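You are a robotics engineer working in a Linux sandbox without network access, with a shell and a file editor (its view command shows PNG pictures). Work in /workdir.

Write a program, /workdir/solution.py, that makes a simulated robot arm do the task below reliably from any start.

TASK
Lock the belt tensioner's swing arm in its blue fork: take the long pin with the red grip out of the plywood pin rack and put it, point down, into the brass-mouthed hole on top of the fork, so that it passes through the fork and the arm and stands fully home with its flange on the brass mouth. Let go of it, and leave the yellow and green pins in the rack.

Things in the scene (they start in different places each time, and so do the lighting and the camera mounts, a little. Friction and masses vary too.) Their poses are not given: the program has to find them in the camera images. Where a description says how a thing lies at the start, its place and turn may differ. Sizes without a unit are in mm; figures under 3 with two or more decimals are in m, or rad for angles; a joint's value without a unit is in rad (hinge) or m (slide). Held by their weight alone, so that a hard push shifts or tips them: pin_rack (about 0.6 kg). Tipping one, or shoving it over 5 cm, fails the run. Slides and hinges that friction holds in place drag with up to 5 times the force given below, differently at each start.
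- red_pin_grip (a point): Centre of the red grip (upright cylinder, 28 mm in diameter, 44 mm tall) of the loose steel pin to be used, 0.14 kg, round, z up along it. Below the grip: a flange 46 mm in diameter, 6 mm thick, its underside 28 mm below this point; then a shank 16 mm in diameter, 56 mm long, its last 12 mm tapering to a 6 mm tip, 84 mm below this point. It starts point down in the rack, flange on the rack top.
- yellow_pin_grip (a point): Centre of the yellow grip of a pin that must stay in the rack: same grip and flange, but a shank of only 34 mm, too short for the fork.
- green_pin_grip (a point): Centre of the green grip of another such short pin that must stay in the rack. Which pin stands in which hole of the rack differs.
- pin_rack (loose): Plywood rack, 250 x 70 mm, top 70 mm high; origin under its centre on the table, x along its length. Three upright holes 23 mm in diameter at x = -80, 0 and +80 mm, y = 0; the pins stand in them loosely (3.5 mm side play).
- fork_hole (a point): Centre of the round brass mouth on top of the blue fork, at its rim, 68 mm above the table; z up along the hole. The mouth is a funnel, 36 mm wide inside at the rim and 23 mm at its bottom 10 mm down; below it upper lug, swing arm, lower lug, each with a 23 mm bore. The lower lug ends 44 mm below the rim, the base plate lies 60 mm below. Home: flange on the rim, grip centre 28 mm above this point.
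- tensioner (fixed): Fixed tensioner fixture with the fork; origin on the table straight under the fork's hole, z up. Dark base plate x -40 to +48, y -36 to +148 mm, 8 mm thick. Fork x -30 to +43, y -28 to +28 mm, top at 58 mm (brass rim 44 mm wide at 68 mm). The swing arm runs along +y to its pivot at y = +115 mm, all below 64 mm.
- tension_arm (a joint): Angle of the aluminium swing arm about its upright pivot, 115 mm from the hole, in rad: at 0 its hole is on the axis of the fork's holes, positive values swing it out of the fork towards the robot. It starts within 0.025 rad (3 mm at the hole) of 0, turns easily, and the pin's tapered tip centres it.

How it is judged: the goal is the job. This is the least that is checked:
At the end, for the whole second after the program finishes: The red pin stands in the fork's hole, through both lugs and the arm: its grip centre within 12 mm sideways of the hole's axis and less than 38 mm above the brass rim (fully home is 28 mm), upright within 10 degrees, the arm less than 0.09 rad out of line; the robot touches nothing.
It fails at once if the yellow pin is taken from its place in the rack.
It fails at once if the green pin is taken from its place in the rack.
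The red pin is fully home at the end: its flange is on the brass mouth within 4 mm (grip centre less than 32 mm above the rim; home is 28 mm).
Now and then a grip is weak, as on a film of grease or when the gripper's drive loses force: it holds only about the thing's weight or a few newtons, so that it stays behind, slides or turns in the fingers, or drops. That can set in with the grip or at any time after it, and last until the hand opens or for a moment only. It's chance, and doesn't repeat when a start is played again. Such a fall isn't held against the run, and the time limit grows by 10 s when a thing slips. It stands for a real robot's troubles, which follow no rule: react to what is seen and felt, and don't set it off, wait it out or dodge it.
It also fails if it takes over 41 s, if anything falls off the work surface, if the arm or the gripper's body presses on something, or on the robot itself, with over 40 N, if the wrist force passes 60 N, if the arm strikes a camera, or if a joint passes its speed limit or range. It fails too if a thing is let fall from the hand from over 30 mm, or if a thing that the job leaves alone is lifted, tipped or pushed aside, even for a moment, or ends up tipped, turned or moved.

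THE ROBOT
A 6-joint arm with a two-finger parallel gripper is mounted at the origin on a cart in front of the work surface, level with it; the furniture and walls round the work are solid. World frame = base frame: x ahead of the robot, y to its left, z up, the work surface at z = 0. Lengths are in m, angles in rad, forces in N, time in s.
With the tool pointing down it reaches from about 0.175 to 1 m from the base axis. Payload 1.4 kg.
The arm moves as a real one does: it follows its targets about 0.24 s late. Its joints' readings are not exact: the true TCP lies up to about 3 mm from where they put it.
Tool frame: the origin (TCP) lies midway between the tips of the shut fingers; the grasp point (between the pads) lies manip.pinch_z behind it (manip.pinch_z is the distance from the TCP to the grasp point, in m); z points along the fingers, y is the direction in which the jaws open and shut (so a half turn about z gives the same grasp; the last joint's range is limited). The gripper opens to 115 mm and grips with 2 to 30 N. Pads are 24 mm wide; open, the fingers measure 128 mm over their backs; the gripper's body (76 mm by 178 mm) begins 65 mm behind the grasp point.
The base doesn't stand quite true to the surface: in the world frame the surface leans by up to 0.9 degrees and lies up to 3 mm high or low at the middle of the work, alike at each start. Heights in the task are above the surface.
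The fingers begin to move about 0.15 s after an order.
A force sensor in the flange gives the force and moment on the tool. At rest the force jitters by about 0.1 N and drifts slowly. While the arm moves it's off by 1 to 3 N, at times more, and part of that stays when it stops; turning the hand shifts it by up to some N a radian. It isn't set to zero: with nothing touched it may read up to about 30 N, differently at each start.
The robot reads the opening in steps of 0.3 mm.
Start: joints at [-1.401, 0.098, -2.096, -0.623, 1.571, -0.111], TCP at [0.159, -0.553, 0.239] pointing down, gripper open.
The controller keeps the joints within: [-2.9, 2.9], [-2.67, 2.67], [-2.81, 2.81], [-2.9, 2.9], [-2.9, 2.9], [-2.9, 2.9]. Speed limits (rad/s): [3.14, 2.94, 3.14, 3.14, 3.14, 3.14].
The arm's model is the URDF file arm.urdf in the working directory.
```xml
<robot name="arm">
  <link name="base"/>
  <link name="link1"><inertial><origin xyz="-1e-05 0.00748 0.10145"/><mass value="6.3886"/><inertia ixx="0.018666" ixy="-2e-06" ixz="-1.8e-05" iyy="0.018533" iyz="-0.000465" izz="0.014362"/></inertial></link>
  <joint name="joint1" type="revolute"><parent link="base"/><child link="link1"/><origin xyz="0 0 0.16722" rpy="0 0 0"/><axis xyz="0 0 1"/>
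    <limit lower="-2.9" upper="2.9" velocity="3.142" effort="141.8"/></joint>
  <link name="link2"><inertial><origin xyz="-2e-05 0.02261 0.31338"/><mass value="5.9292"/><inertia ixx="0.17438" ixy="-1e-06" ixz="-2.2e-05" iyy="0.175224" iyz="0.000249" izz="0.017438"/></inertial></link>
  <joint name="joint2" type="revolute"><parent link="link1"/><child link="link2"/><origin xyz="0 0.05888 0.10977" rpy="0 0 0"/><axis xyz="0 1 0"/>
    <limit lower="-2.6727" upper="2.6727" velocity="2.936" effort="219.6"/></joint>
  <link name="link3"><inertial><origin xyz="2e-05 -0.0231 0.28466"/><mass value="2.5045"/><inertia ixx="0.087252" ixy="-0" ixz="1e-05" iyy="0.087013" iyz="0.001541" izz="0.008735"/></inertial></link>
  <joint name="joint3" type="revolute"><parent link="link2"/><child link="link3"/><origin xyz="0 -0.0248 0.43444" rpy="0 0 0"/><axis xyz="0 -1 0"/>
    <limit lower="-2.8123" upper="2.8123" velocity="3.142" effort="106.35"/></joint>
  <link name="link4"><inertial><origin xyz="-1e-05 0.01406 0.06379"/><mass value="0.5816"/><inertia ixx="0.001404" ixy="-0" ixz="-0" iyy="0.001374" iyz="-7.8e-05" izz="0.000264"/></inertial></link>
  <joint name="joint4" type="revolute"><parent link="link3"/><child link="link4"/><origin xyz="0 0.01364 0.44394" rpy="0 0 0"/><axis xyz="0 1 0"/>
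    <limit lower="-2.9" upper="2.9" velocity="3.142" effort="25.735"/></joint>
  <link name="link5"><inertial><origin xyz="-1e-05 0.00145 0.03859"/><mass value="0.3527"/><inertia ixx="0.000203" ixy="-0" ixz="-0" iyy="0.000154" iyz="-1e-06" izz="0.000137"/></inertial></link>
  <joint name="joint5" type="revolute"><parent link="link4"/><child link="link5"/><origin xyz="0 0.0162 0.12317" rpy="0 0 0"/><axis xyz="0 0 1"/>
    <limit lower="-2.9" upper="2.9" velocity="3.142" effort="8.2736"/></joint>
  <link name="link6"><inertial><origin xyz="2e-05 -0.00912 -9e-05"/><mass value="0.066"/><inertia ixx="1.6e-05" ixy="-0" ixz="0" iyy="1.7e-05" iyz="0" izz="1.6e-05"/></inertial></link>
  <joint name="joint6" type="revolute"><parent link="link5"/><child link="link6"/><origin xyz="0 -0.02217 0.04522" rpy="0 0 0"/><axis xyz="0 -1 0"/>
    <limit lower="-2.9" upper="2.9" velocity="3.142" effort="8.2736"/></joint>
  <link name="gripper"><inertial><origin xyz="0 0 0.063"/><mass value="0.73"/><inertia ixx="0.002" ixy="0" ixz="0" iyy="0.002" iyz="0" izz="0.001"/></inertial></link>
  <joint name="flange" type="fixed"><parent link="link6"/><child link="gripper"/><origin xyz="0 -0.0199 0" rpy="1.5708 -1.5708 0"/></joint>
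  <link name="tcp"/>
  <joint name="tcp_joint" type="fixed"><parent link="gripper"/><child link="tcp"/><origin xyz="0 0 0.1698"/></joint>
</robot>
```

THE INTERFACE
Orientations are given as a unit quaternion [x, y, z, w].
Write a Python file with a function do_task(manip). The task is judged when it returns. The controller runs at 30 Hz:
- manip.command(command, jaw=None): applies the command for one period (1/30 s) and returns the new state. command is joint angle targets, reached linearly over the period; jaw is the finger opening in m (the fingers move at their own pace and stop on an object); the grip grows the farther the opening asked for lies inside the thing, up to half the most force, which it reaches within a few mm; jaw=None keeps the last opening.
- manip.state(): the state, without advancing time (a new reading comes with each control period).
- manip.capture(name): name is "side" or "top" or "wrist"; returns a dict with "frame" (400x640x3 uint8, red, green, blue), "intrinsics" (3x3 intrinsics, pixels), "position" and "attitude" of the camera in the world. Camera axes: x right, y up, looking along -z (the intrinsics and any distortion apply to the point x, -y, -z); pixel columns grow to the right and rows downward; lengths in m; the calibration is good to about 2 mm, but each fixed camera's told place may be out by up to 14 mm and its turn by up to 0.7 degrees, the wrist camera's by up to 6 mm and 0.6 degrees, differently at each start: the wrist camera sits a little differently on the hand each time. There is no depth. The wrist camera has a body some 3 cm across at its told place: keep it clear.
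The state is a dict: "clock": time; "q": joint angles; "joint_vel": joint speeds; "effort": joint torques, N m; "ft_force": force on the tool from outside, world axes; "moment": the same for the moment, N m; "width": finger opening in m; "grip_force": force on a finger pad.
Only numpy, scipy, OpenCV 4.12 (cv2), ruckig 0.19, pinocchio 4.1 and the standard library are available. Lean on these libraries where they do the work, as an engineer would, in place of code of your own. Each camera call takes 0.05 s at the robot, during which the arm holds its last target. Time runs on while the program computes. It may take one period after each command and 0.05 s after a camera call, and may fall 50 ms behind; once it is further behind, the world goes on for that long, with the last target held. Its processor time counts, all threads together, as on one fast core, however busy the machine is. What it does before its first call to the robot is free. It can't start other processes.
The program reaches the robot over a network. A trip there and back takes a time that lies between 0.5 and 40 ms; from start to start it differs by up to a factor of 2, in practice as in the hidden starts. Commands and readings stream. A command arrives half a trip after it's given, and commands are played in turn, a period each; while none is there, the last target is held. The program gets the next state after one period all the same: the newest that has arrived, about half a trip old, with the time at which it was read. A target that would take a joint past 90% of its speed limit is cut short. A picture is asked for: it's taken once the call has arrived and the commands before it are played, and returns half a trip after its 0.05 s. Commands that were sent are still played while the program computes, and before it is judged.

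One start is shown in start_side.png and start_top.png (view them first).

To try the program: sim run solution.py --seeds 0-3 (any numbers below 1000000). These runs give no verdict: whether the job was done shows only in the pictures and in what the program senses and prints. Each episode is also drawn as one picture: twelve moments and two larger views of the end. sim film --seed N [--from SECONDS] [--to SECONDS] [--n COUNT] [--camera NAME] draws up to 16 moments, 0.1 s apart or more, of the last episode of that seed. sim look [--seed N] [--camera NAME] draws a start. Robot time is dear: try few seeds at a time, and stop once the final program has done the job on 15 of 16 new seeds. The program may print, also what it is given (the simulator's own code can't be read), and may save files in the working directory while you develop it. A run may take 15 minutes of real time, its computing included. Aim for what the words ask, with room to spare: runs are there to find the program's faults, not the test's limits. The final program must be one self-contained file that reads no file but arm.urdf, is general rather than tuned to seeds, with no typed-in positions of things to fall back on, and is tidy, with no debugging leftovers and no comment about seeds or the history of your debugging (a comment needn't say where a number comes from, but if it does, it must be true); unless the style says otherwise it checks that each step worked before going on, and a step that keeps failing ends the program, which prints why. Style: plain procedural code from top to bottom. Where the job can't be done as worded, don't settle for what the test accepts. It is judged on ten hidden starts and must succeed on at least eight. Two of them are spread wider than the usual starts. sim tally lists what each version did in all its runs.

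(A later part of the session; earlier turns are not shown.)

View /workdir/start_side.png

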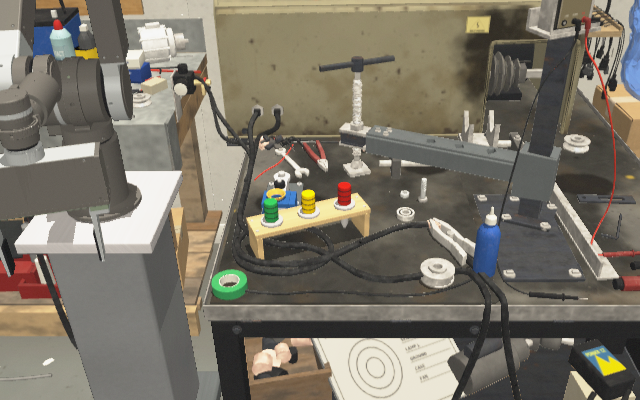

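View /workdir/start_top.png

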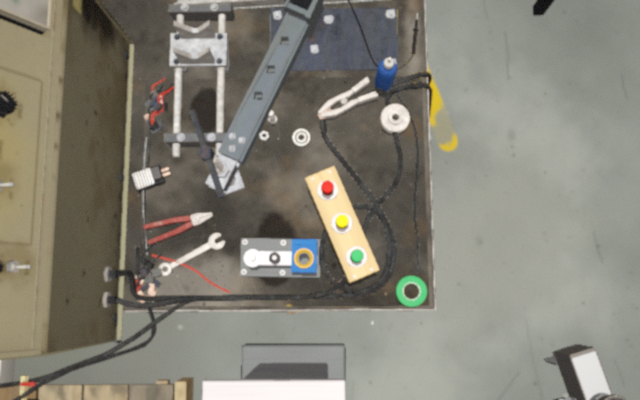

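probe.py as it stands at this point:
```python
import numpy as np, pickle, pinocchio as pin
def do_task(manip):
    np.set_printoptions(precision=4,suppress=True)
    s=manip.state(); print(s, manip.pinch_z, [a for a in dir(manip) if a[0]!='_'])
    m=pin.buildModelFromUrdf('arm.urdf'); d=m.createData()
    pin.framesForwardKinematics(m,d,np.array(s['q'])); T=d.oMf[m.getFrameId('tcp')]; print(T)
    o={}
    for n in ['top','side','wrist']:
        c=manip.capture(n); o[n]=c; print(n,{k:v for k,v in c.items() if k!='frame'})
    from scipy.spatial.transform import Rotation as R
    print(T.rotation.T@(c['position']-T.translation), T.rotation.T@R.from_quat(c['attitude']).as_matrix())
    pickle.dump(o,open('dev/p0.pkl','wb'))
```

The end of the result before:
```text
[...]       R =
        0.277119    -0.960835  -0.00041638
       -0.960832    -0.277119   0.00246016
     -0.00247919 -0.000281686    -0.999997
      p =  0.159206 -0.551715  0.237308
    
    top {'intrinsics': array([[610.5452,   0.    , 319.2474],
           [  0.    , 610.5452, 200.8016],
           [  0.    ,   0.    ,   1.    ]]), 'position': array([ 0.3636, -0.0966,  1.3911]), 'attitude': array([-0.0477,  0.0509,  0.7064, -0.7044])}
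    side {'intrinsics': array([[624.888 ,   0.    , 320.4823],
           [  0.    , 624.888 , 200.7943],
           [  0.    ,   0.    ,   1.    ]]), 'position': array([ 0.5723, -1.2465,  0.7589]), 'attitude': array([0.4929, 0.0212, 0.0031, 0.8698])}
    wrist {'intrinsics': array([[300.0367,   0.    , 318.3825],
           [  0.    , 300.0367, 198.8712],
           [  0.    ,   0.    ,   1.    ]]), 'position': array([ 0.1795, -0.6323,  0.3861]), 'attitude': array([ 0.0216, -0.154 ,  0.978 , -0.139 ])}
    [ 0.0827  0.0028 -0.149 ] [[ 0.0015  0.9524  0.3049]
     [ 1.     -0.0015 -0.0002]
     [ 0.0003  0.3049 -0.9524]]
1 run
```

```bash
cd /workdir; cat > dev/tri.py <<'E'
import pickle,numpy as np,cv2
from scipy.spatial.transform import Rotation as R
np.set_printoptions(precision=3,suppress=True)
o=pickle.load(open('dev/p0.pkl','rb'))
def ray(c,uv):
    d=np.linalg.solve(c['intrinsics'],[*uv,1])*[1,-1,-1]; d=R.from_quat(c['attitude']).apply(d); return np.array(c['position']),d/np.linalg.norm(d)
def tri(a,b):
    A=0;B=0
    for p,d in (ray(o['top'],a),ray(o['side'],b)):
        M=np.eye(3)-np.outer(d,d);A=A+M;B=B+M@p
    return np.linalg.solve(A,B)
for n,a,b in [('red',(328,187),(345,185)),('green',(357,256),(271,201)),('mouth',(303,258),(276,194)),('bottle',(390,62),(491,208)),('screwtop',(205,152),(357,60)),('handle1',(193,113),(394,58)),('handle2',(220,193),(320,68)),('beamend',(225,165),(350,130)),('beam',(290,20),(530,160))]: print(n,tri(a,b))
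for uv in [(434,308),(125,310),(425,0),(135,45)]:
    p,d=ray(o['top'],uv);print(p-d*p[2]/d[2])
cv2.imwrite('m.png',np.vstack([cv2.resize(o[n]['frame'][:,:,::-1],None,fx=2,fy=2,interpolation=cv2.INTER_CUBIC) for n in ['top','side']]))
E
python dev/tri.py
```

View /workdir/m.png

```text
red [ 0.571 -0.121  0.122]
green [ 0.425 -0.181  0.122]
mouth [ 0.422 -0.068  0.073]
bottle [ 0.839 -0.254  0.143]
screwtop [0.603 0.104 0.313]
handle1 [0.683 0.129 0.306]
handle2 [0.526 0.076 0.307]
beamend [0.599 0.09  0.153]
beam [ 0.956 -0.041  0.126]
[ 0.315 -0.36   0.   ]
[0.313 0.333 0.   ]
[ 1.048 -0.36   0.   ]
[0.935 0.335 0.   ]
```

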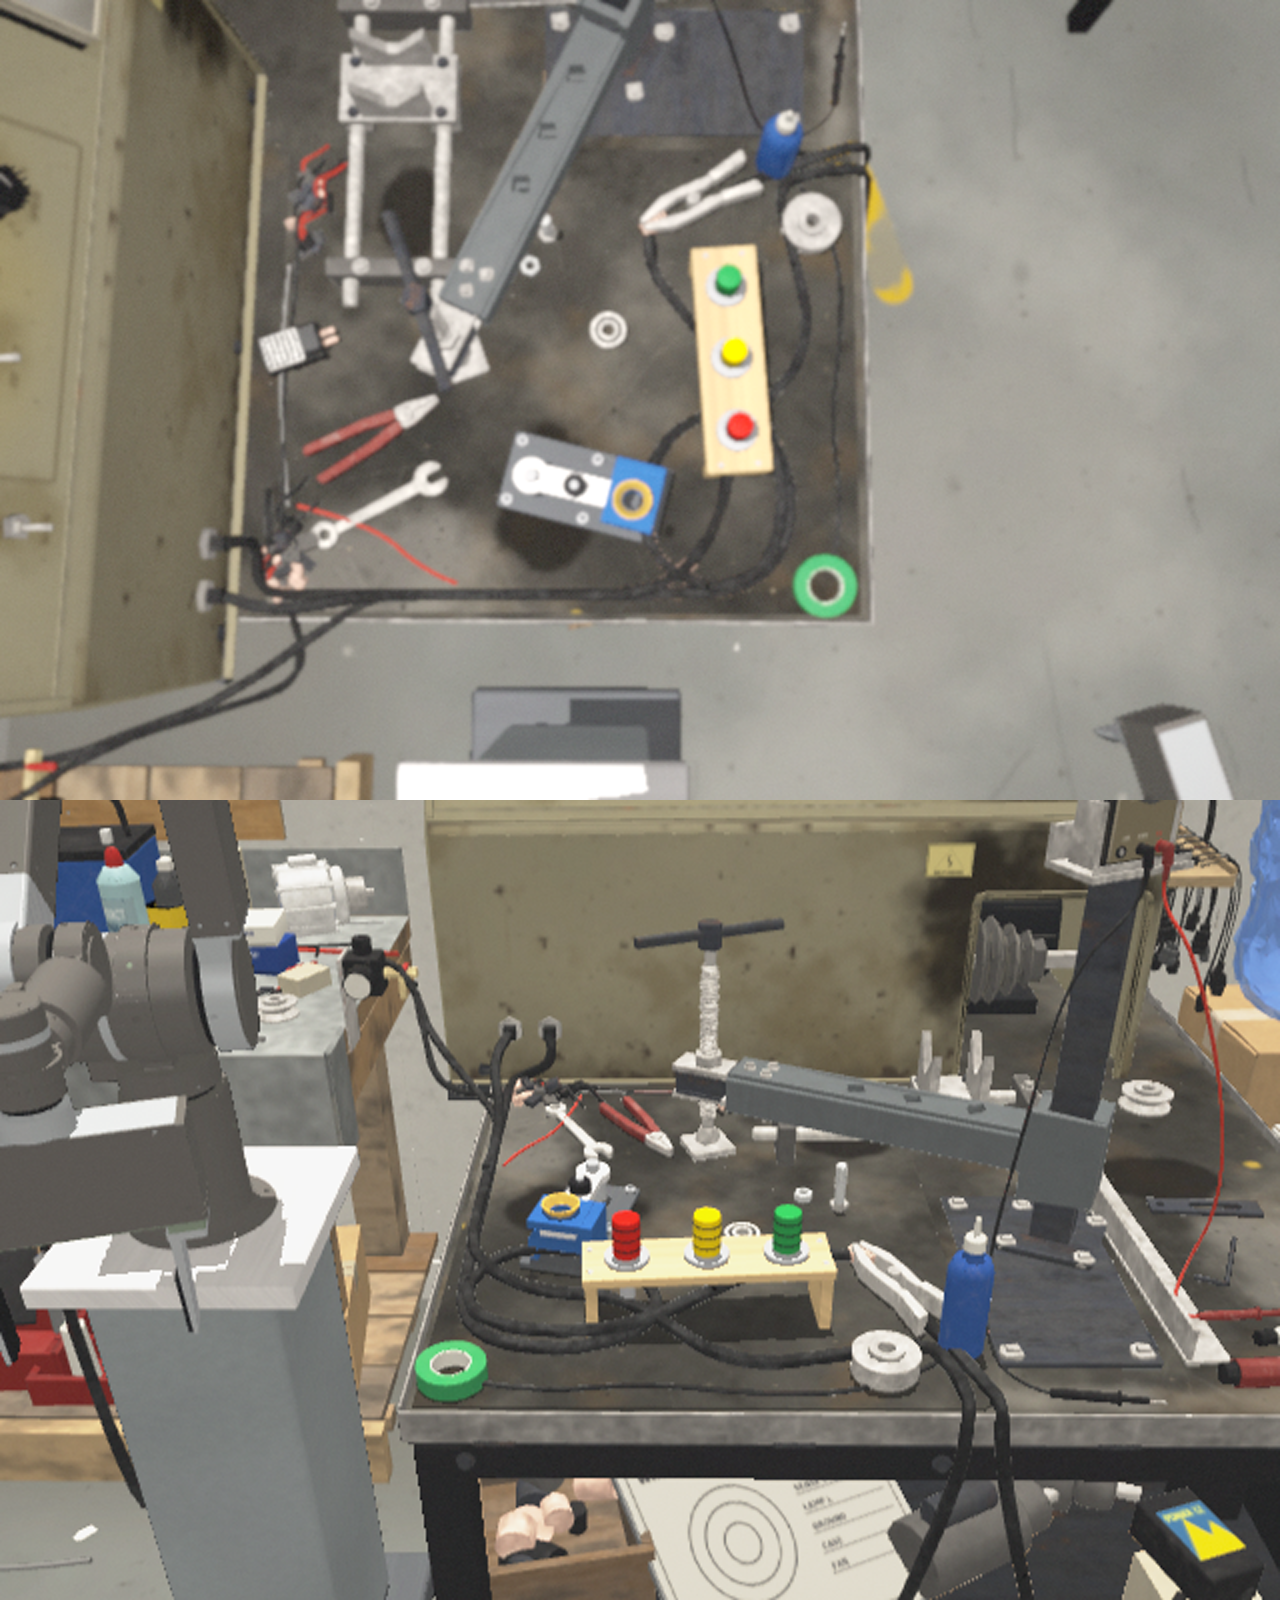

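```bash
cd /workdir; cat > dev/base.py <<'E'
import numpy as np, pickle, pinocchio as pin, cv2, time
from scipy.spatial.transform import Rotation as Rot
M=pin.buildModelFromUrdf('arm.urdf'); D=M.createData(); F=M.getFrameId('tcp')
def fk(q):
    pin.framesForwardKinematics(M,D,np.asarray(q)); return D.oMf[F].copy()
def ik(p,R,q):
    q=np.array(q)
    for _ in range(50):
        T=fk(q); e=np.r_[p-T.translation,pin.log3(R@T.rotation.T)]
        if np.abs(e).max()<1e-6:break
        J=pin.computeFrameJacobian(M,D,q,F,pin.LOCAL_WORLD_ALIGNED); q=q+np.linalg.solve(J.T@J+1e-6*np.eye(6),J.T@e)
    return q
def down(y): return Rot.from_euler('z',y).as_matrix()@np.diag([1.,-1,-1])
Q=[None];LOG=[]
def move(m,p,R,T,jaw=None,hold=12):
    if Q[0] is None:Q[0]=m.state()['q']
    A=fk(Q[0]);n=int(T*30);w=pin.log3(R@A.rotation.T)
    for i in range(1,n+hold+1):
        t=min(1,i/n);s=t**3*(10-15*t+6*t*t)
        Q[0]=ik(A.translation+s*(np.array(p)-A.translation),pin.exp3(s*w)@A.rotation,Q[0]);LOG.append((m.command(Q[0],jaw),Q[0]))
def back(c,uv,z):
    d=Rot.from_quat(c['attitude']).apply(np.linalg.solve(c['intrinsics'],[*uv,1])*[1,-1,-1]);p=np.array(c['position']);return p+d*(z-p[2])/d[2]
E
cat dev/base.py > probe.py; cat >> probe.py <<'E'
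def do_task(m):
    top=m.capture('top');side=m.capture('side');o=[]
    P=back(top,(370,213),.12);H=back(top,(316,249),.068);print(P,H)
    move(m,[P[0],P[1]-.03,.22],down(-1.57),1.6)
    for C,z in((P,.17),(H,.14)):
        for yaw in (-1.57,-2.3,-.8,0):
            move(m,[C[0],C[1],z],down(yaw),1.1,hold=15);o.append((m.capture('wrist'),m.state()))
    move(m,[H[0],H[1],.24],down(-1.57),1.3,jaw=.06,hold=15);o.append((m.capture('wrist'),m.state()))
    o.append((m.capture('side'),m.state()))
    pickle.dump((top,side,o,LOG),open('dev/p1.pkl','wb'))
E
sim run probe.py --seeds 0; python -c "
import pickle,cv2,numpy as np
t,s,o,L=pickle.load(open('dev/p1.pkl','rb'))
im=[c['frame'][:,:,::-1] for c,_ in o]
cv2.imwrite('m.png',np.vstack([np.hstack(im[i:i+2]) for i in range(0,10,2)]))"
```

View /workdir/m.png

```text
seed 0: ran (18.78 s, 0.07 s of it while the program computed)
  peaks (forces smoothed over 0.04 s; joint_speed as a share of its limit): {'wrist_N': 0.77, 'joint_speed': 0.84}
  printed:
    [ 0.51607639 -0.20883731  0.12      ] [ 0.44414779 -0.09536518  0.068     ]
seed 0 drawn, picture: /workdir/pics/film_2_0.png
1 run
```

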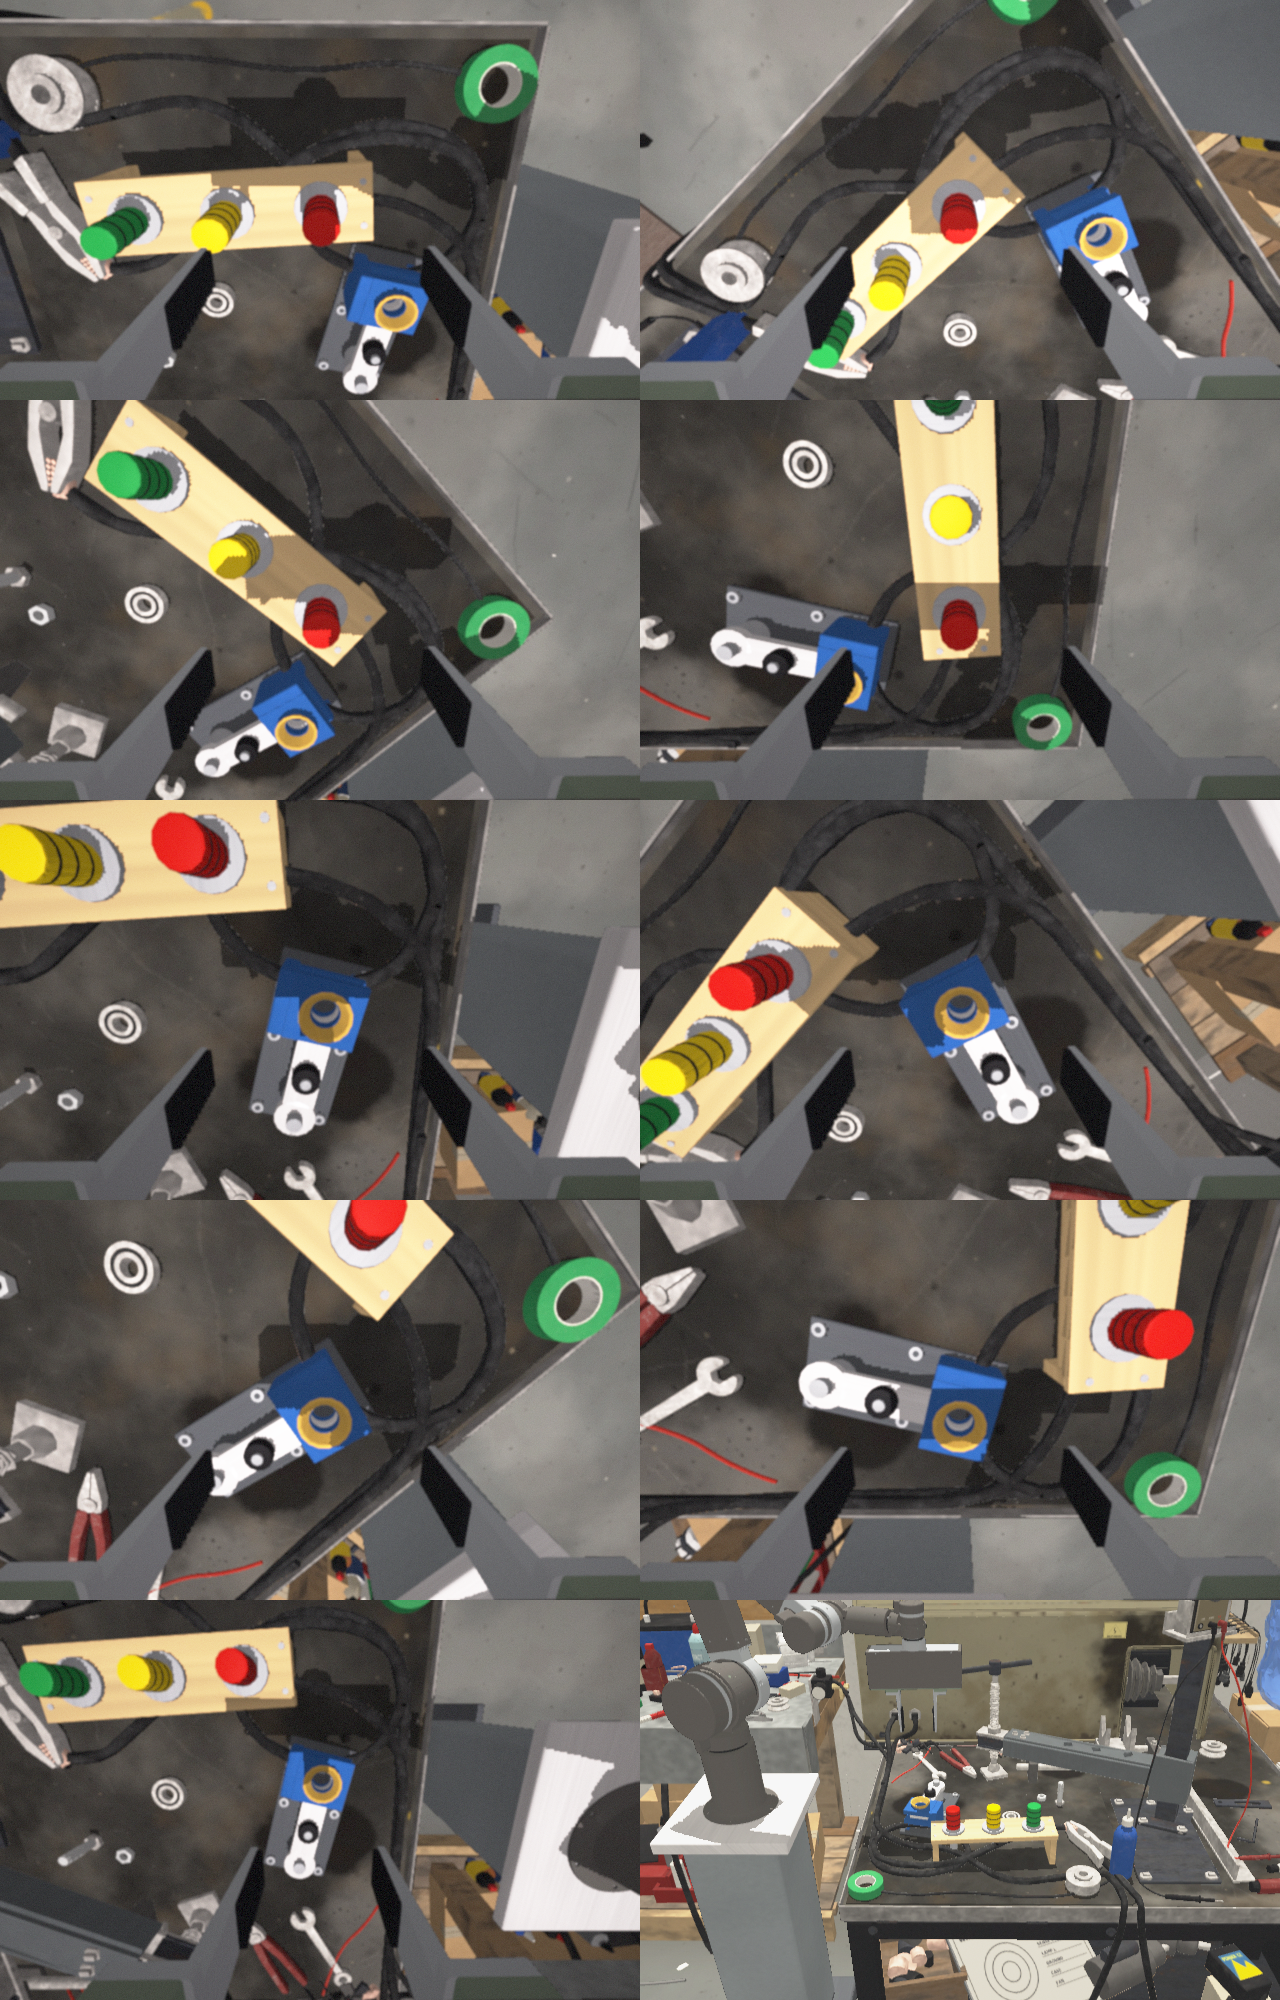

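```bash
cd /workdir; cat > dev/fit.py <<'E'
import sys;sys.path.insert(0,'dev')
from base import *
from scipy.optimize import least_squares
np.set_printoptions(precision=2,suppress=True,linewidth=160)
t,s,o,L=pickle.load(open('dev/p1.pkl','rb'))
def masks(f):
    h=cv2.cvtColor(f,cv2.COLOR_RGB2HSV);H,S,V=[h[...,i].astype(int) for i in range(3)]
    return dict(red=((H<7)|(H>170))&(S>140)&(V>35),brass=(H>=10)&(H<=30)&(S>70)&(V>60),blue=(H>98)&(H<118)&(S>120)&(V>40))
ims=[]
for f,(u,v) in [(o[0][0]['frame'],(320,215)),(o[3][0]['frame'],(320,220)),(o[4][0]['frame'],(325,215)),(o[7][0]['frame'],(320,220)),(t['frame'],(340,230))]:
    m=masks(f);c=(np.dstack([m['blue'],m['brass'],m['red']])*255).astype('u1')
    ims.append(np.vstack([cv2.resize(x[v-50:v+50,u-50:u+50],None,fx=3.5,fy=3.5,interpolation=0) for x in(f[...,::-1],c)]))
cv2.imwrite('m.png',np.hstack(ims))
hs=cv2.cvtColor(t['frame'],cv2.COLOR_RGB2HSV);print(hs[249,300:332].T);print(hs[213,356:384].T)
for i in (4,7):
  hs=cv2.cvtColor(o[i][0]['frame'],cv2.COLOR_RGB2HSV);print(hs[218,285:362:2].T)
a=np.array([(x['clock'],*(fk(x['q']).translation-fk(q).translation)*1e3,*x['ft_force']) for x,q in L]);print(a[40:115:2])
for c,x in o[:9]:
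    T=fk(x['q']);print(T.rotation.T@(c['position']-T.translation)*1e3,x['ft_force'],x['moment'])
E
python dev/fit.py
```

View /workdir/m.png

```text
[[  0   0   0 110 106 108 175  21  22  21  19   8 108  90 120 120 126 120 120 114   3  18  22  23  23  21 153 107 105 106 110 114]
 [  0   0   0  41 110  94  15 105 145 133  85   8  32   3   3   8  10   5   5   9  18  92 135 145 138 107  15 138 151 142  92  26]
 [255 255 255 245 231 218 202 229 215 200 178 125 103  88  89  99 123 147 153 141 129 185 227 238 249 245 182 213 216 191 136  98]]
[[ 20  19  17  13   0 170 174   0   1   2   3   2   2   2   1   2   2   2   1   1   0   3  15  19  21  23  23  21]
 [ 68  60  31   7   2   3  12  84 185 191 190 188 194 190 195 200 198 200 203 193 135  57  41  62  64  64  64  68]
 [255 252 246 244 244 236 214 194 232 255 255 255 255 255 255 255 255 255 255 250 225 185 194 235 255 255 255 255]]
[[109 109 108 108 108 108 110  19  19  18  19  20  18 117 112 115   8 162 168   0 165 162 175 174 132 114 110 169  19  19  20  19  20  21 123 108 108 108 108]
 [179 180 179 178 182 178 119  94 165 162 164 152 143  57 112  25   8  10  10   6   8  10  11   9   9  58 163  23 152 162 164 165 160 147  49 176 177 184 176]
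 [194 203 206 205 205 203 185 141 136 131 132 134 123  89  98 114 128 129 126 127 130 130 136 135 136 110 102 120 193 200 197 204 233 246 181 204 203 201 183]]
[[113 111 108 108 138  18  19  19  20  19   5 158 111 107 108 117 113 120 130 123 112 110 111 123  10  20  20  19  20  19 140 109 108 108 109 108 113  23  30]
 [ 71 166 171 178  34 149 161 158 169 152  25   8  83 142  78  34  16  17  12  36  81 148 102  18  29 163 166 162 161 155  31 173 167 176 178 172  61  68  34]
 [132 117 112 113  97 149 149 144 142 139 110 133 111  90  75  68  62  61  64  71  82  95 107 128 105 138 143 145 149 148  98 109 113 106 106  98  50  30  37]]
[[  1.49 -52.93 -48.51   3.24   6.84   9.48 -14.42]
 [  1.56 -41.24 -37.61   2.47   5.22   9.39 -14.41]
 [  1.62 -29.98 -27.02   1.7    6.7    9.72 -13.44]
 [  1.69 -20.05 -17.62   1.     6.19   8.17 -15.28]
 [  1.76 -12.46 -10.33   0.45   6.36   9.04 -15.69]
 [  1.82  -7.48  -5.58   0.15   6.62   8.52 -14.4 ]
 [  1.89  -4.56  -3.     0.06   6.92   8.63 -14.66]
 [  1.96  -2.91  -1.77   0.12   6.66   8.11 -14.94]
 [  2.02  -1.98  -1.24   0.23   6.25   8.78 -15.15]
 [  2.09  -1.4   -0.98   0.29   6.11   8.31 -15.28]
 [  2.16  -1.03  -0.82   0.29   5.79   8.65 -15.35]
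 [  2.23  -0.76  -0.86   0.55   5.68   8.62 -15.05]
 [  2.29  -0.55  -1.33   1.52   5.61   8.82 -15.21]
 [  2.36  -0.36  -2.36   3.41   5.71   8.74 -15.36]
 [  2.42  -0.01  -3.99   6.33   5.65   8.45 -15.3 ]
 [  2.49   0.54  -6.02   9.99   5.7    7.93 -15.24]
 [  2.56   0.75  -7.93  13.33   6.18   8.05 -14.13]
 [  2.62   0.62  -9.48  15.93   6.44   7.66 -14.51]
 [  2.69   0.37 -10.59  17.73   5.73   8.   -14.64]
 [  2.76   0.18 -11.25  18.73   6.77   8.86 -15.15]
 [  2.83   0.08 -11.38  18.84   5.91   8.3  -14.11]
 [  2.89   0.01 -10.92  18.     6.26   7.29 -14.09]
 [  2.96  -0.05  -9.89  16.21   6.11   8.36 -13.96]
 [  3.02  -0.11  -8.38  13.64   6.16   7.45 -13.9 ]
 [  3.09  -0.17  -6.56  10.58   6.47   9.3  -14.5 ]
 [  3.16  -0.2   -4.66   7.42   5.87   7.87 -15.37]
 [  3.23  -0.19  -2.98   4.64   6.18   7.48 -14.23]
 [  3.29  -0.14  -1.78   2.71   6.     8.24 -14.56]
 [  3.36  -0.05  -1.07   1.63   5.75   7.81 -14.68]
 [  3.42   0.08  -0.71   1.15   5.83   7.97 -14.48]
 [  3.49   0.18  -0.53   0.96   5.63   8.37 -14.31]
 [  3.56   0.21  -0.42   0.84   5.61   8.15 -14.32]
 [  3.62   0.19  -0.33   0.68   5.65   8.2  -14.62]
 [  3.69   0.14  -0.25   0.52   5.72   8.16 -14.64]
 [  3.83   0.07  -0.13   0.25   5.55   8.08 -14.6 ]
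 [  3.89   0.04  -0.09   0.16   5.77   8.21 -14.74]
 [  3.96   0.03  -0.07   0.12   5.84   8.07 -14.47]
 [  4.03   0.03  -0.04   0.08   5.63   8.45 -14.5 ]]
[  82.75    2.83 -149.16] [  5.82   8.15 -14.53] [ 0.32 -0.06  0.09]
[  82.71    2.8  -149.05] [  8.78   4.34 -14.39] [ 0.28 -0.23  0.1 ]
[  82.73    2.92 -149.08] [  0.99   8.57 -14.41] [0.24 0.07 0.06]
[  82.71    2.87 -149.07] [ -2.08   5.29 -14.39] [0.06 0.1  0.04]
[  82.77    2.68 -149.02] [  6.62   8.31 -14.42] [ 0.31 -0.08  0.09]
[  82.72    2.79 -149.06] [  9.56   4.7  -15.07] [ 0.29 -0.25  0.11]
[  82.71    2.92 -149.01] [  1.42   8.19 -14.56] [0.22 0.05 0.07]
[  82.71    2.88 -149.06] [ -2.32   4.95 -14.54] [0.05 0.1  0.03]
[  82.71    2.79 -148.96] [  6.12   8.13 -14.89] [ 0.32 -0.07  0.08]
```

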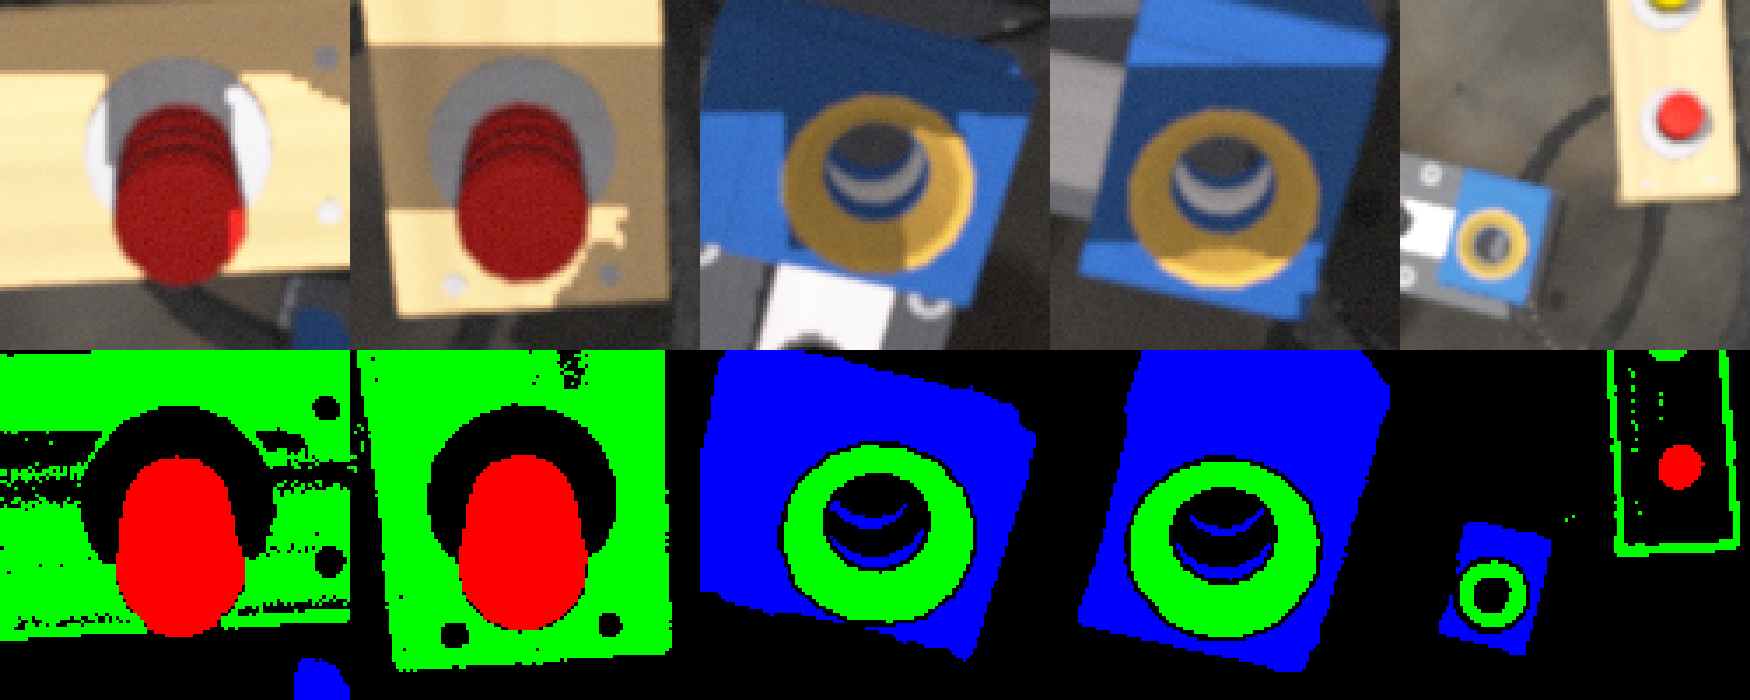

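```bash
cd /workdir; cat > dev/fit.py <<'E'
import sys;sys.path.insert(0,'dev')
from base import *
from scipy.optimize import least_squares
np.set_printoptions(precision=2,suppress=True,linewidth=160)
t,s,o,L=pickle.load(open('dev/p1.pkl','rb'))
def masks(f):
    h=cv2.cvtColor(f,cv2.COLOR_RGB2HSV);H,S,V=[h[...,i].astype(int) for i in range(3)]
    return dict(red=((H<7)|(H>170))&(S>140)&(V>35),brass=(H>=10)&(H<=30)&(S>70)&(V>60),blue=(H>98)&(H<118)&(S>120)&(V>40))
A=np.linspace(0,2*np.pi,32,endpoint=False);U=np.c_[np.cos(A),np.sin(A)];C=np.c_[U,0*A]
sh=dict(red=np.vstack([C*.014+[0,0,z] for z in(-.022,.022)]),brass=np.vstack([C*.022+[0,0,z] for z in(-.01,0)]))
def proj(c,P,d=np.zeros(6)):
    R=Rot.from_quat(c['attitude']).as_matrix();p=c['position']+R@d[:3];R=R@pin.exp3(d[3:])
    X=((P-p)@R*[1,-1,-1])@c['intrinsics'].T;return X[:,:2]/X[:,2:]
P0=dict(red=np.array([.516,-.209,.098]),brass=np.array([.444,-.095,.068]))
obs=[]
for i,(c,_) in enumerate(o[:9]):
    m=masks(c['frame'])
    for k in P0:
        if (i,k) in[(3,'brass'),(6,'red')]:continue
        uv=proj(c,P0[k][None])[0]
        cs=[x[:,0] for x in cv2.findContours(m[k].astype('u1'),0,1)[0] if cv2.contourArea(x)>300]
        x=min(cs,key=lambda x:np.linalg.norm(x.mean(0)-uv));obs.append((i,k,c,(x@U.T).max(0)+.3))
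def run(sel,pr=False,free=True):
    ob=[x for x in obs if sel(x[0],x[1])]
    def res(x):
        P=dict(red=x[:3],brass=x[3:6]);b=dict(red=x[12],brass=x[13])
        return np.concatenate([((proj(c,sh[k]+P[k],x[6:12])@U.T).max(0)+b[k]-h)/2 for i,k,c,h in ob]+[x[6:9]/.004,x[9:12]/.006,x[12:14]/.5,[(x[2]-.098)/.003,(x[5]-.068)/.003,(x[2]-x[5]-.03)/.001]])
    r=least_squares(res,np.r_[P0['red'],P0['brass'],np.zeros(8)],x_scale='jac');x=r.x
    print(x[:6]*1e3,x[6:9]*1e3,np.degrees(x[9:12]),x[12:],'rms',2*r.fun[:32*len(ob)].std())
    if pr:
        for n,(i,k,c,h) in enumerate(ob):e=2*r.fun[32*n:32*n+32];print(i,k,e@U/16,round(e.mean(),2),round(e.std(),2))
run(lambda i,k:True,True)
for S in [(0,4),(0,3,4),(1,2,5,6),(0,3,4,7),(8,4,7,0),(4,6,0),(4,7,3),(5,6,0),(8,7,0)]:
    print(S,end=' ');run(lambda i,k:i in S)
    print('  own',end=' ');run(lambda i,k:i in S and (i==8 or (k=='red')==(i<4)))
E
python dev/fit.py
```

```text
[ 513.73 -210.38   98.17  437.84  -96.78   70.19] [-3.49  4.73 -2.95] [ 0.05 -0.4  -0.12] [-1.91 -2.09] rms 0.758191836707325
0 red [-0.29 -0.28] -0.23 0.46
0 brass [-0.1  -0.35] 0.3 0.8
1 red [-0.21  0.57] -0.06 0.59
1 brass [0.04 0.2 ] 0.61 0.9
2 red [0.14 0.05] 0.11 0.46
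2 brass [ 0.11 -0.58] 0.3 0.97
3 red [0.49 0.39] 0.31 0.63
4 red [-0.11 -0.04] 0.59 0.72
4 brass [-0.04  0.08] 0.19 0.65
5 red [-0.04  0.07] 0.45 0.53
5 brass [ 0.45 -0.27] -0.02 0.72
6 brass [ 0.01 -0.08] 0.2 0.63
7 red [-0.6   0.02] -0.01 0.68
7 brass [-0.19 -0.31] 0.18 0.78
8 red [0.63 0.27] -0.19 0.76
8 brass [0.3  0.21] -0.71 0.46
(0, 4) [ 511.71 -207.26   98.86  435.7   -92.63   68.81] [-0.12  0.82 -2.9 ] [ 0.22 -0.04 -0.04] [-1.59 -1.7 ] rms 0.7757551209943079
  own [ 511.29 -201.49   96.54  435.37  -87.64   66.51] [-0.   -1.6   4.99] [-0.05 -0.04 -0.01] [-0.33 -0.42] rms 0.5275292394710442
(0, 3, 4) [ 513.67 -210.03   98.88  437.69  -95.38   68.74] [-1.99  3.21 -2.04] [ 0.28 -0.03 -0.06] [-1.74 -1.7 ] rms 0.722711553922413
  own [ 513.56 -209.81   96.61  437.71  -95.91   66.55] [-2.09  5.12  6.93] [ 0.2   0.01 -0.03] [-0.62 -0.47] rms 0.5225747608217522
(1, 2, 5, 6) [ 513.46 -210.6    98.32  437.71  -96.51   69.52] [-2.4   3.77 -2.23] [ 0.32 -0.21 -0.23] [-1.66 -2.  ] rms 0.7655493416188973
  own [ 513.3  -210.53   96.02  437.58  -96.76   66.93] [-1.52  5.58  7.48] [ 0.25  0.04 -0.01] [-0.52 -0.5 ] rms 0.5681535110244438
(0, 3, 4, 7) [ 514.01 -210.32   98.6   437.59  -96.61   69.32] [-2.33  4.02 -2.34] [ 0.23 -0.08  0.09] [-1.81 -1.88] rms 0.7357868368819587
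  own [ 513.64 -210.08   96.05  437.27  -96.79   66.81] [-1.98  5.68  7.65] [ 0.22 -0.01 -0.03] [-0.53 -0.55] rms 0.6278704512200215
(8, 4, 7, 0) [ 513.96 -210.86   98.49  437.8   -96.72   69.51] [-3.83  4.85 -2.25] [ 0.1  -0.44 -0.18] [-1.69 -1.73] rms 0.7787471804417508
  own [ 513.53 -211.71   99.15  437.62  -97.08   68.49] [-3.27  6.77 -0.93] [-0.21 -0.4  -0.25] [-1.33 -1.37] rms 0.6503963606467383
(4, 6, 0) [ 513.77 -211.11   98.87  437.75  -96.53   68.76] [-2.04  4.3  -1.71] [ 0.27 -0.02 -0.04] [-1.58 -1.78] rms 0.7535384282028863
  own [ 513.12 -210.39   96.74  437.17  -96.62   66.76] [-1.61  5.77  6.52] [ 0.17  0.   -0.02] [-0.39 -0.64] rms 0.5741321824160623
(4, 7, 3) [ 514.63 -210.73   98.64  437.43  -96.86   68.82] [-1.8   3.73 -1.51] [0.37 0.01 0.29] [-1.74 -1.56] rms 0.7290913539316523
  own [ 514.51 -210.23   96.42  437.31  -97.05   66.53] [-1.61  6.04  7.62] [ 0.23  0.03 -0.01] [-0.65 -0.54] rms 0.6053932499662645
(5, 6, 0) [ 513.39 -211.68   98.81  437.74  -97.05   68.64] [-1.32  4.92 -1.17] [ 0.28  0.09 -0.08] [-1.44 -1.68] rms 0.7030420455461122
  own [ 513.2  -210.99   96.82  437.62  -97.04   66.86] [-1.67  6.19  6.32] [ 0.19  0.01 -0.02] [-0.42 -0.6 ] rms 0.5689631610453095
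(8, 7, 0) [ 513.71 -210.78   98.68  437.72  -96.86   69.55] [-3.23  4.65 -2.75] [ 0.14 -0.36 -0.21] [-1.56 -1.67] rms 0.7374441217344853
  own [ 513.21 -211.71   99.19  437.68  -97.4    68.59] [-2.54  6.29 -1.35] [-0.1  -0.3  -0.25] [-1.36 -1.23] rms 0.6365324369835488
```

```bash
cd /workdir; sed -i 's/for z in(-.01,0)/for z in(0,)/' dev/fit.py; python dev/fit.py; 
sed -e 's/X=((P-p)@R\*\[1,-1,-1\])@c.*/X=((P-p)@R*[1,-1,-1]);X=X\/X[:,2:];X[:,:2]*=1+KK[1]+KK[0]*(X[:,:2]**2).sum(1,keepdims=True);return (X@c["intrinsics"].T)[:,:2]/' -e 's/^        P=dict/        KK[:]=x[14:16];P=dict/' -e 's/np.zeros(8)/np.zeros(10)/' -e 's/x\[12:14\]\/.5,/x[12:14]\/.5,x[14:16]\/[.1,.01],/' -e 's/^obs=\[\]/obs=[]/' -e 's/^A=np.lin/KK=np.zeros(2);A=np.lin/' -e "s/x\[12:\],'rms'/x[12:14],x[14:]*100,'rms'/" dev/fit.py > dev/fit2.py; python dev/fit2.py
```

```text
[ 513.72 -210.39   99.28  437.95  -96.97   68.42] [-3.59  4.76 -1.68] [-0.06 -0.43 -0.15] [-1.89 -0.61] rms 0.5840160448004642
0 red [-0.28 -0.47] -0.22 0.53
0 brass [0.05 0.08] -0.42 0.5
1 red [-0.22  0.38] -0.04 0.51
1 brass [0.29 0.48] -0.01 0.5
2 red [ 0.15 -0.13] 0.12 0.48
2 brass [ 0.1  -0.06] -0.43 0.45
3 red [0.49 0.23] 0.32 0.6
4 red [-0.1   0.05] 0.57 0.7
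4 brass [-0.17 -0.02] 0.34 0.32
5 red [0.12 0.09] 0.43 0.51
5 brass [ 0.17 -0.26] 0.19 0.34
6 brass [ 0.09 -0.16] 0.29 0.35
7 red [-0.81  0.04] -0.04 0.78
7 brass [ 0.04 -0.24] 0.23 0.32
8 red [0.55 0.07] -0.18 0.69
8 brass [ 0.15 -0.1 ] 0.11 0.28
(0, 4) [ 510.84 -206.29   99.13  435.    -92.91   68.39] [-0.09  0.77 -2.6 ] [-0.04 -0.27 -0.05] [-1.57 -0.45] rms 0.6893328390724007
  own [ 511.34 -202.72   96.99  435.56  -90.27   67.09] [-0.   -1.04  3.25] [ 0.01 -0.03 -0.01] [-0.49 -0.02] rms 0.35433959356668476
(0, 3, 4) [ 513.59 -210.14   99.15  437.79  -96.72   68.29] [-2.66  4.13 -1.4 ] [ 0.03 -0.22 -0.07] [-1.73 -0.45] rms 0.6482378637504527
  own [ 513.59 -209.8    96.98  437.87  -97.31   67.06] [-2.07  4.72  5.18] [ 0.23  0.01 -0.02] [-0.77 -0.05] rms 0.4088860907516504
(1, 2, 5, 6) [ 513.45 -210.49   99.05  437.82  -96.91   68.36] [-2.87  4.4  -1.22] [ 0.04 -0.33 -0.25] [-1.66 -0.53] rms 0.5146857635505925
  own [ 513.35 -210.18   97.02  437.77  -97.07   67.1 ] [-1.6   4.49  4.94] [ 0.26  0.03 -0.01] [-0.77 -0.  ] rms 0.33153269127477
(0, 3, 4, 7) [ 513.85 -210.21   99.3   437.87  -96.93   68.36] [-2.58  4.67 -1.61] [-0.07 -0.14  0.05] [-1.83 -0.57] rms 0.6185169186189657
  own [ 513.47 -209.84   97.11  437.69  -96.99   66.99] [-1.99  4.55  4.99] [ 0.23 -0.01 -0.03] [-0.79 -0.03] rms 0.4053521711116086
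(8, 4, 7, 0) [ 513.98 -210.72   99.23  438.05  -96.97   68.32] [-3.88  5.02 -1.34] [-0.07 -0.44 -0.17] [-1.67 -0.56] rms 0.6073915682171329
  own [ 513.58 -210.18   99.14  437.84  -96.98   68.72] [-3.21  4.69 -2.02] [-0.06 -0.36 -0.25] [-1.37 -0.77] rms 0.4493845049882684
(4, 6, 0) [ 513.35 -210.25   99.14  437.5   -96.9    68.3 ] [-2.4   4.3  -1.35] [ 0.02 -0.22 -0.06] [-1.56 -0.56] rms 0.6532330319920291
  own [ 513.2  -209.08   97.17  437.41  -96.66   67.31] [-1.65  4.16  4.16] [ 0.18  0.01 -0.02] [-0.54 -0.13] rms 0.35329950547412453
(4, 7, 3) [ 514.   -210.5    98.99  437.78  -97.01   68.5 ] [-1.35  4.14 -1.45] [0.09 0.13 0.15] [-1.8  -0.72] rms 0.5556173412396926
  own [ 513.15 -210.17   96.85  437.52  -97.     67.09] [-1.65  4.36  5.24] [ 0.24  0.03 -0.01] [-0.8  -0.01] rms 0.35535491169572947
(5, 6, 0) [ 513.39 -210.9    99.27  437.82  -97.19   68.07] [-2.28  4.98 -0.93] [ 0.01 -0.18 -0.15] [-1.49 -0.47] rms 0.5676812394150261
  own [ 513.29 -209.61   97.24  437.83  -97.01   67.39] [-1.76  4.55  4.03] [ 0.19  0.01 -0.02] [-0.56 -0.1 ] rms 0.35037639977481727
(8, 7, 0) [ 513.81 -210.72   99.28  438.25  -97.01   68.49] [-3.04  5.37 -1.62] [-0.13 -0.29 -0.25] [-1.53 -0.5 ] rms 0.5476029461912499
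  own [ 513.43 -210.36   99.16  438.09  -97.12   68.83] [-2.61  4.86 -2.2 ] [-0.06 -0.25 -0.25] [-1.39 -0.69] rms 0.4579429361897017
[ 513.74 -210.42   99.16  437.96  -96.97   68.07] [-3.61  4.78 -0.77] [-0.06 -0.43 -0.14] [-1.87 -0.62] [0.12 0.5 ] rms 0.5752072200327211
0 red [-0.31 -0.47] -0.19 0.54
0 brass [0.12 0.17] -0.4 0.52
1 red [-0.26  0.41] -0.02 0.52
1 brass [0.38 0.49] 0.0 0.53
2 red [ 0.16 -0.13] 0.14 0.48
2 brass [0.06 0.05] -0.41 0.44
3 red [0.53 0.24] 0.35 0.62
4 red [-0.    0.17] 0.48 0.67
4 brass [-0.19 -0.08] 0.32 0.33
5 red [0.07 0.1 ] 0.41 0.48
5 brass [ 0.16 -0.31] 0.17 0.36
6 brass [ 0.07 -0.23] 0.28 0.37
7 red [-0.82  0.06] -0.07 0.77
7 brass [ 0.04 -0.32] 0.22 0.35
8 red [ 0.43 -0.1 ] -0.16 0.65
8 brass [ 0.14 -0.15] 0.12 0.29
(0, 4) [ 510.79 -206.44   99.28  434.97  -93.01   68.37] [-0.09  0.85 -2.83] [-0.06 -0.28 -0.07] [-1.53 -0.49] [-1.32  0.37] rms 0.6576861549087228
  own [ 511.34 -202.87   97.11  435.56  -90.43   67.2 ] [-0.   -0.91  2.85] [ 0.01 -0.03 -0.01] [-0.46  0.01] [-0.63 -0.4 ] rms 0.355424909199754
(0, 3, 4) [ 513.61 -210.14   99.25  437.81  -96.7    68.32] [-2.67  4.07 -1.65] [ 0.03 -0.23 -0.08] [-1.73 -0.46] [-0.62  0.09] rms 0.6379517716491941
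  own [ 513.58 -209.81   97.16  437.85  -97.32   67.25] [-2.07  4.73  4.48] [ 0.23  0.01 -0.02] [-0.72  0.  ] [-1.58 -0.63] rms 0.4091232520431166
(1, 2, 5, 6) [ 513.44 -210.49   98.88  437.81  -96.93   68.17] [-2.89  4.56 -0.51] [ 0.02 -0.34 -0.24] [-1.65 -0.52] [0.4  0.25] rms 0.5133570867108442
  own [ 513.34 -210.19   97.21  437.75  -97.08   67.29] [-1.6   4.5   4.25] [ 0.26  0.03 -0.01] [-0.73  0.06] [-1.47 -0.61] rms 0.3298138507974623
(0, 3, 4, 7) [ 513.86 -210.21   99.31  437.88  -96.93   68.32] [-2.62  4.7  -1.53] [-0.08 -0.15  0.05] [-1.82 -0.59] [-0.22  0.15] rms 0.6152349673437406
  own [ 513.46 -209.84   97.3   437.67  -96.99   67.18] [-1.99  4.56  4.29] [ 0.23 -0.01 -0.03] [-0.75  0.03] [-1.42 -0.61] rms 0.40519772697523165
(8, 4, 7, 0) [ 514.   -210.86   99.35  438.11  -97.     68.  ] [-3.75  4.81 -1.02] [-0.01 -0.41 -0.18] [-1.57 -0.63] [-1.09  0.59] rms 0.5766815900359307
  own [ 513.5  -209.99   98.55  437.8   -97.01   68.29] [-3.14  4.84 -0.04] [-0.05 -0.35 -0.23] [-1.35 -0.69] [2.53 0.5 ] rms 0.44952209599783727
(4, 6, 0) [ 513.34 -210.34   99.3   437.51  -96.94   68.31] [-2.4   4.29 -1.66] [ 0.01 -0.23 -0.07] [-1.53 -0.61] [-1.15  0.24] rms 0.6334120302464176
  own [ 513.19 -209.08   97.32  437.4   -96.67   67.46] [-1.64  4.16  3.6 ] [ 0.17  0.01 -0.02] [-0.51 -0.08] [-0.69 -0.51] rms 0.3531012412994406
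(4, 7, 3) [ 514.03 -210.48   98.87  437.81  -97.03   68.3 ] [-1.38  4.12 -0.86] [0.11 0.12 0.17] [-1.75 -0.79] [-0.41  0.66] rms 0.5311399421513205
  own [ 513.14 -210.17   97.04  437.5   -97.01   67.28] [-1.65  4.37  4.53] [ 0.23  0.03 -0.01] [-0.76  0.05] [-1.51 -0.63] rms 0.35300280362997316
(5, 6, 0) [ 513.39 -210.94   99.28  437.84  -97.19   67.99] [-2.39  5.03 -0.79] [-0.   -0.2  -0.16] [-1.47 -0.5 ] [-0.48  0.29] rms 0.5528523703988097
  own [ 513.28 -209.61   97.38  437.82  -97.02   67.53] [-1.76  4.55  3.48] [ 0.19  0.01 -0.02] [-0.53 -0.05] [-0.83 -0.49] rms 0.3499745652537357
(8, 7, 0) [ 513.87 -210.77   99.26  438.3   -96.99   68.35] [-3.06  5.4  -1.3 ] [-0.13 -0.28 -0.25] [-1.5  -0.51] [-0.32  0.26] rms 0.5450723168067959
  own [ 513.3  -210.18   98.61  438.03  -97.21   68.39] [-2.45  4.89 -0.34] [-0.03 -0.23 -0.23] [-1.38 -0.64] [2.23 0.51] rms 0.461009268184455
```

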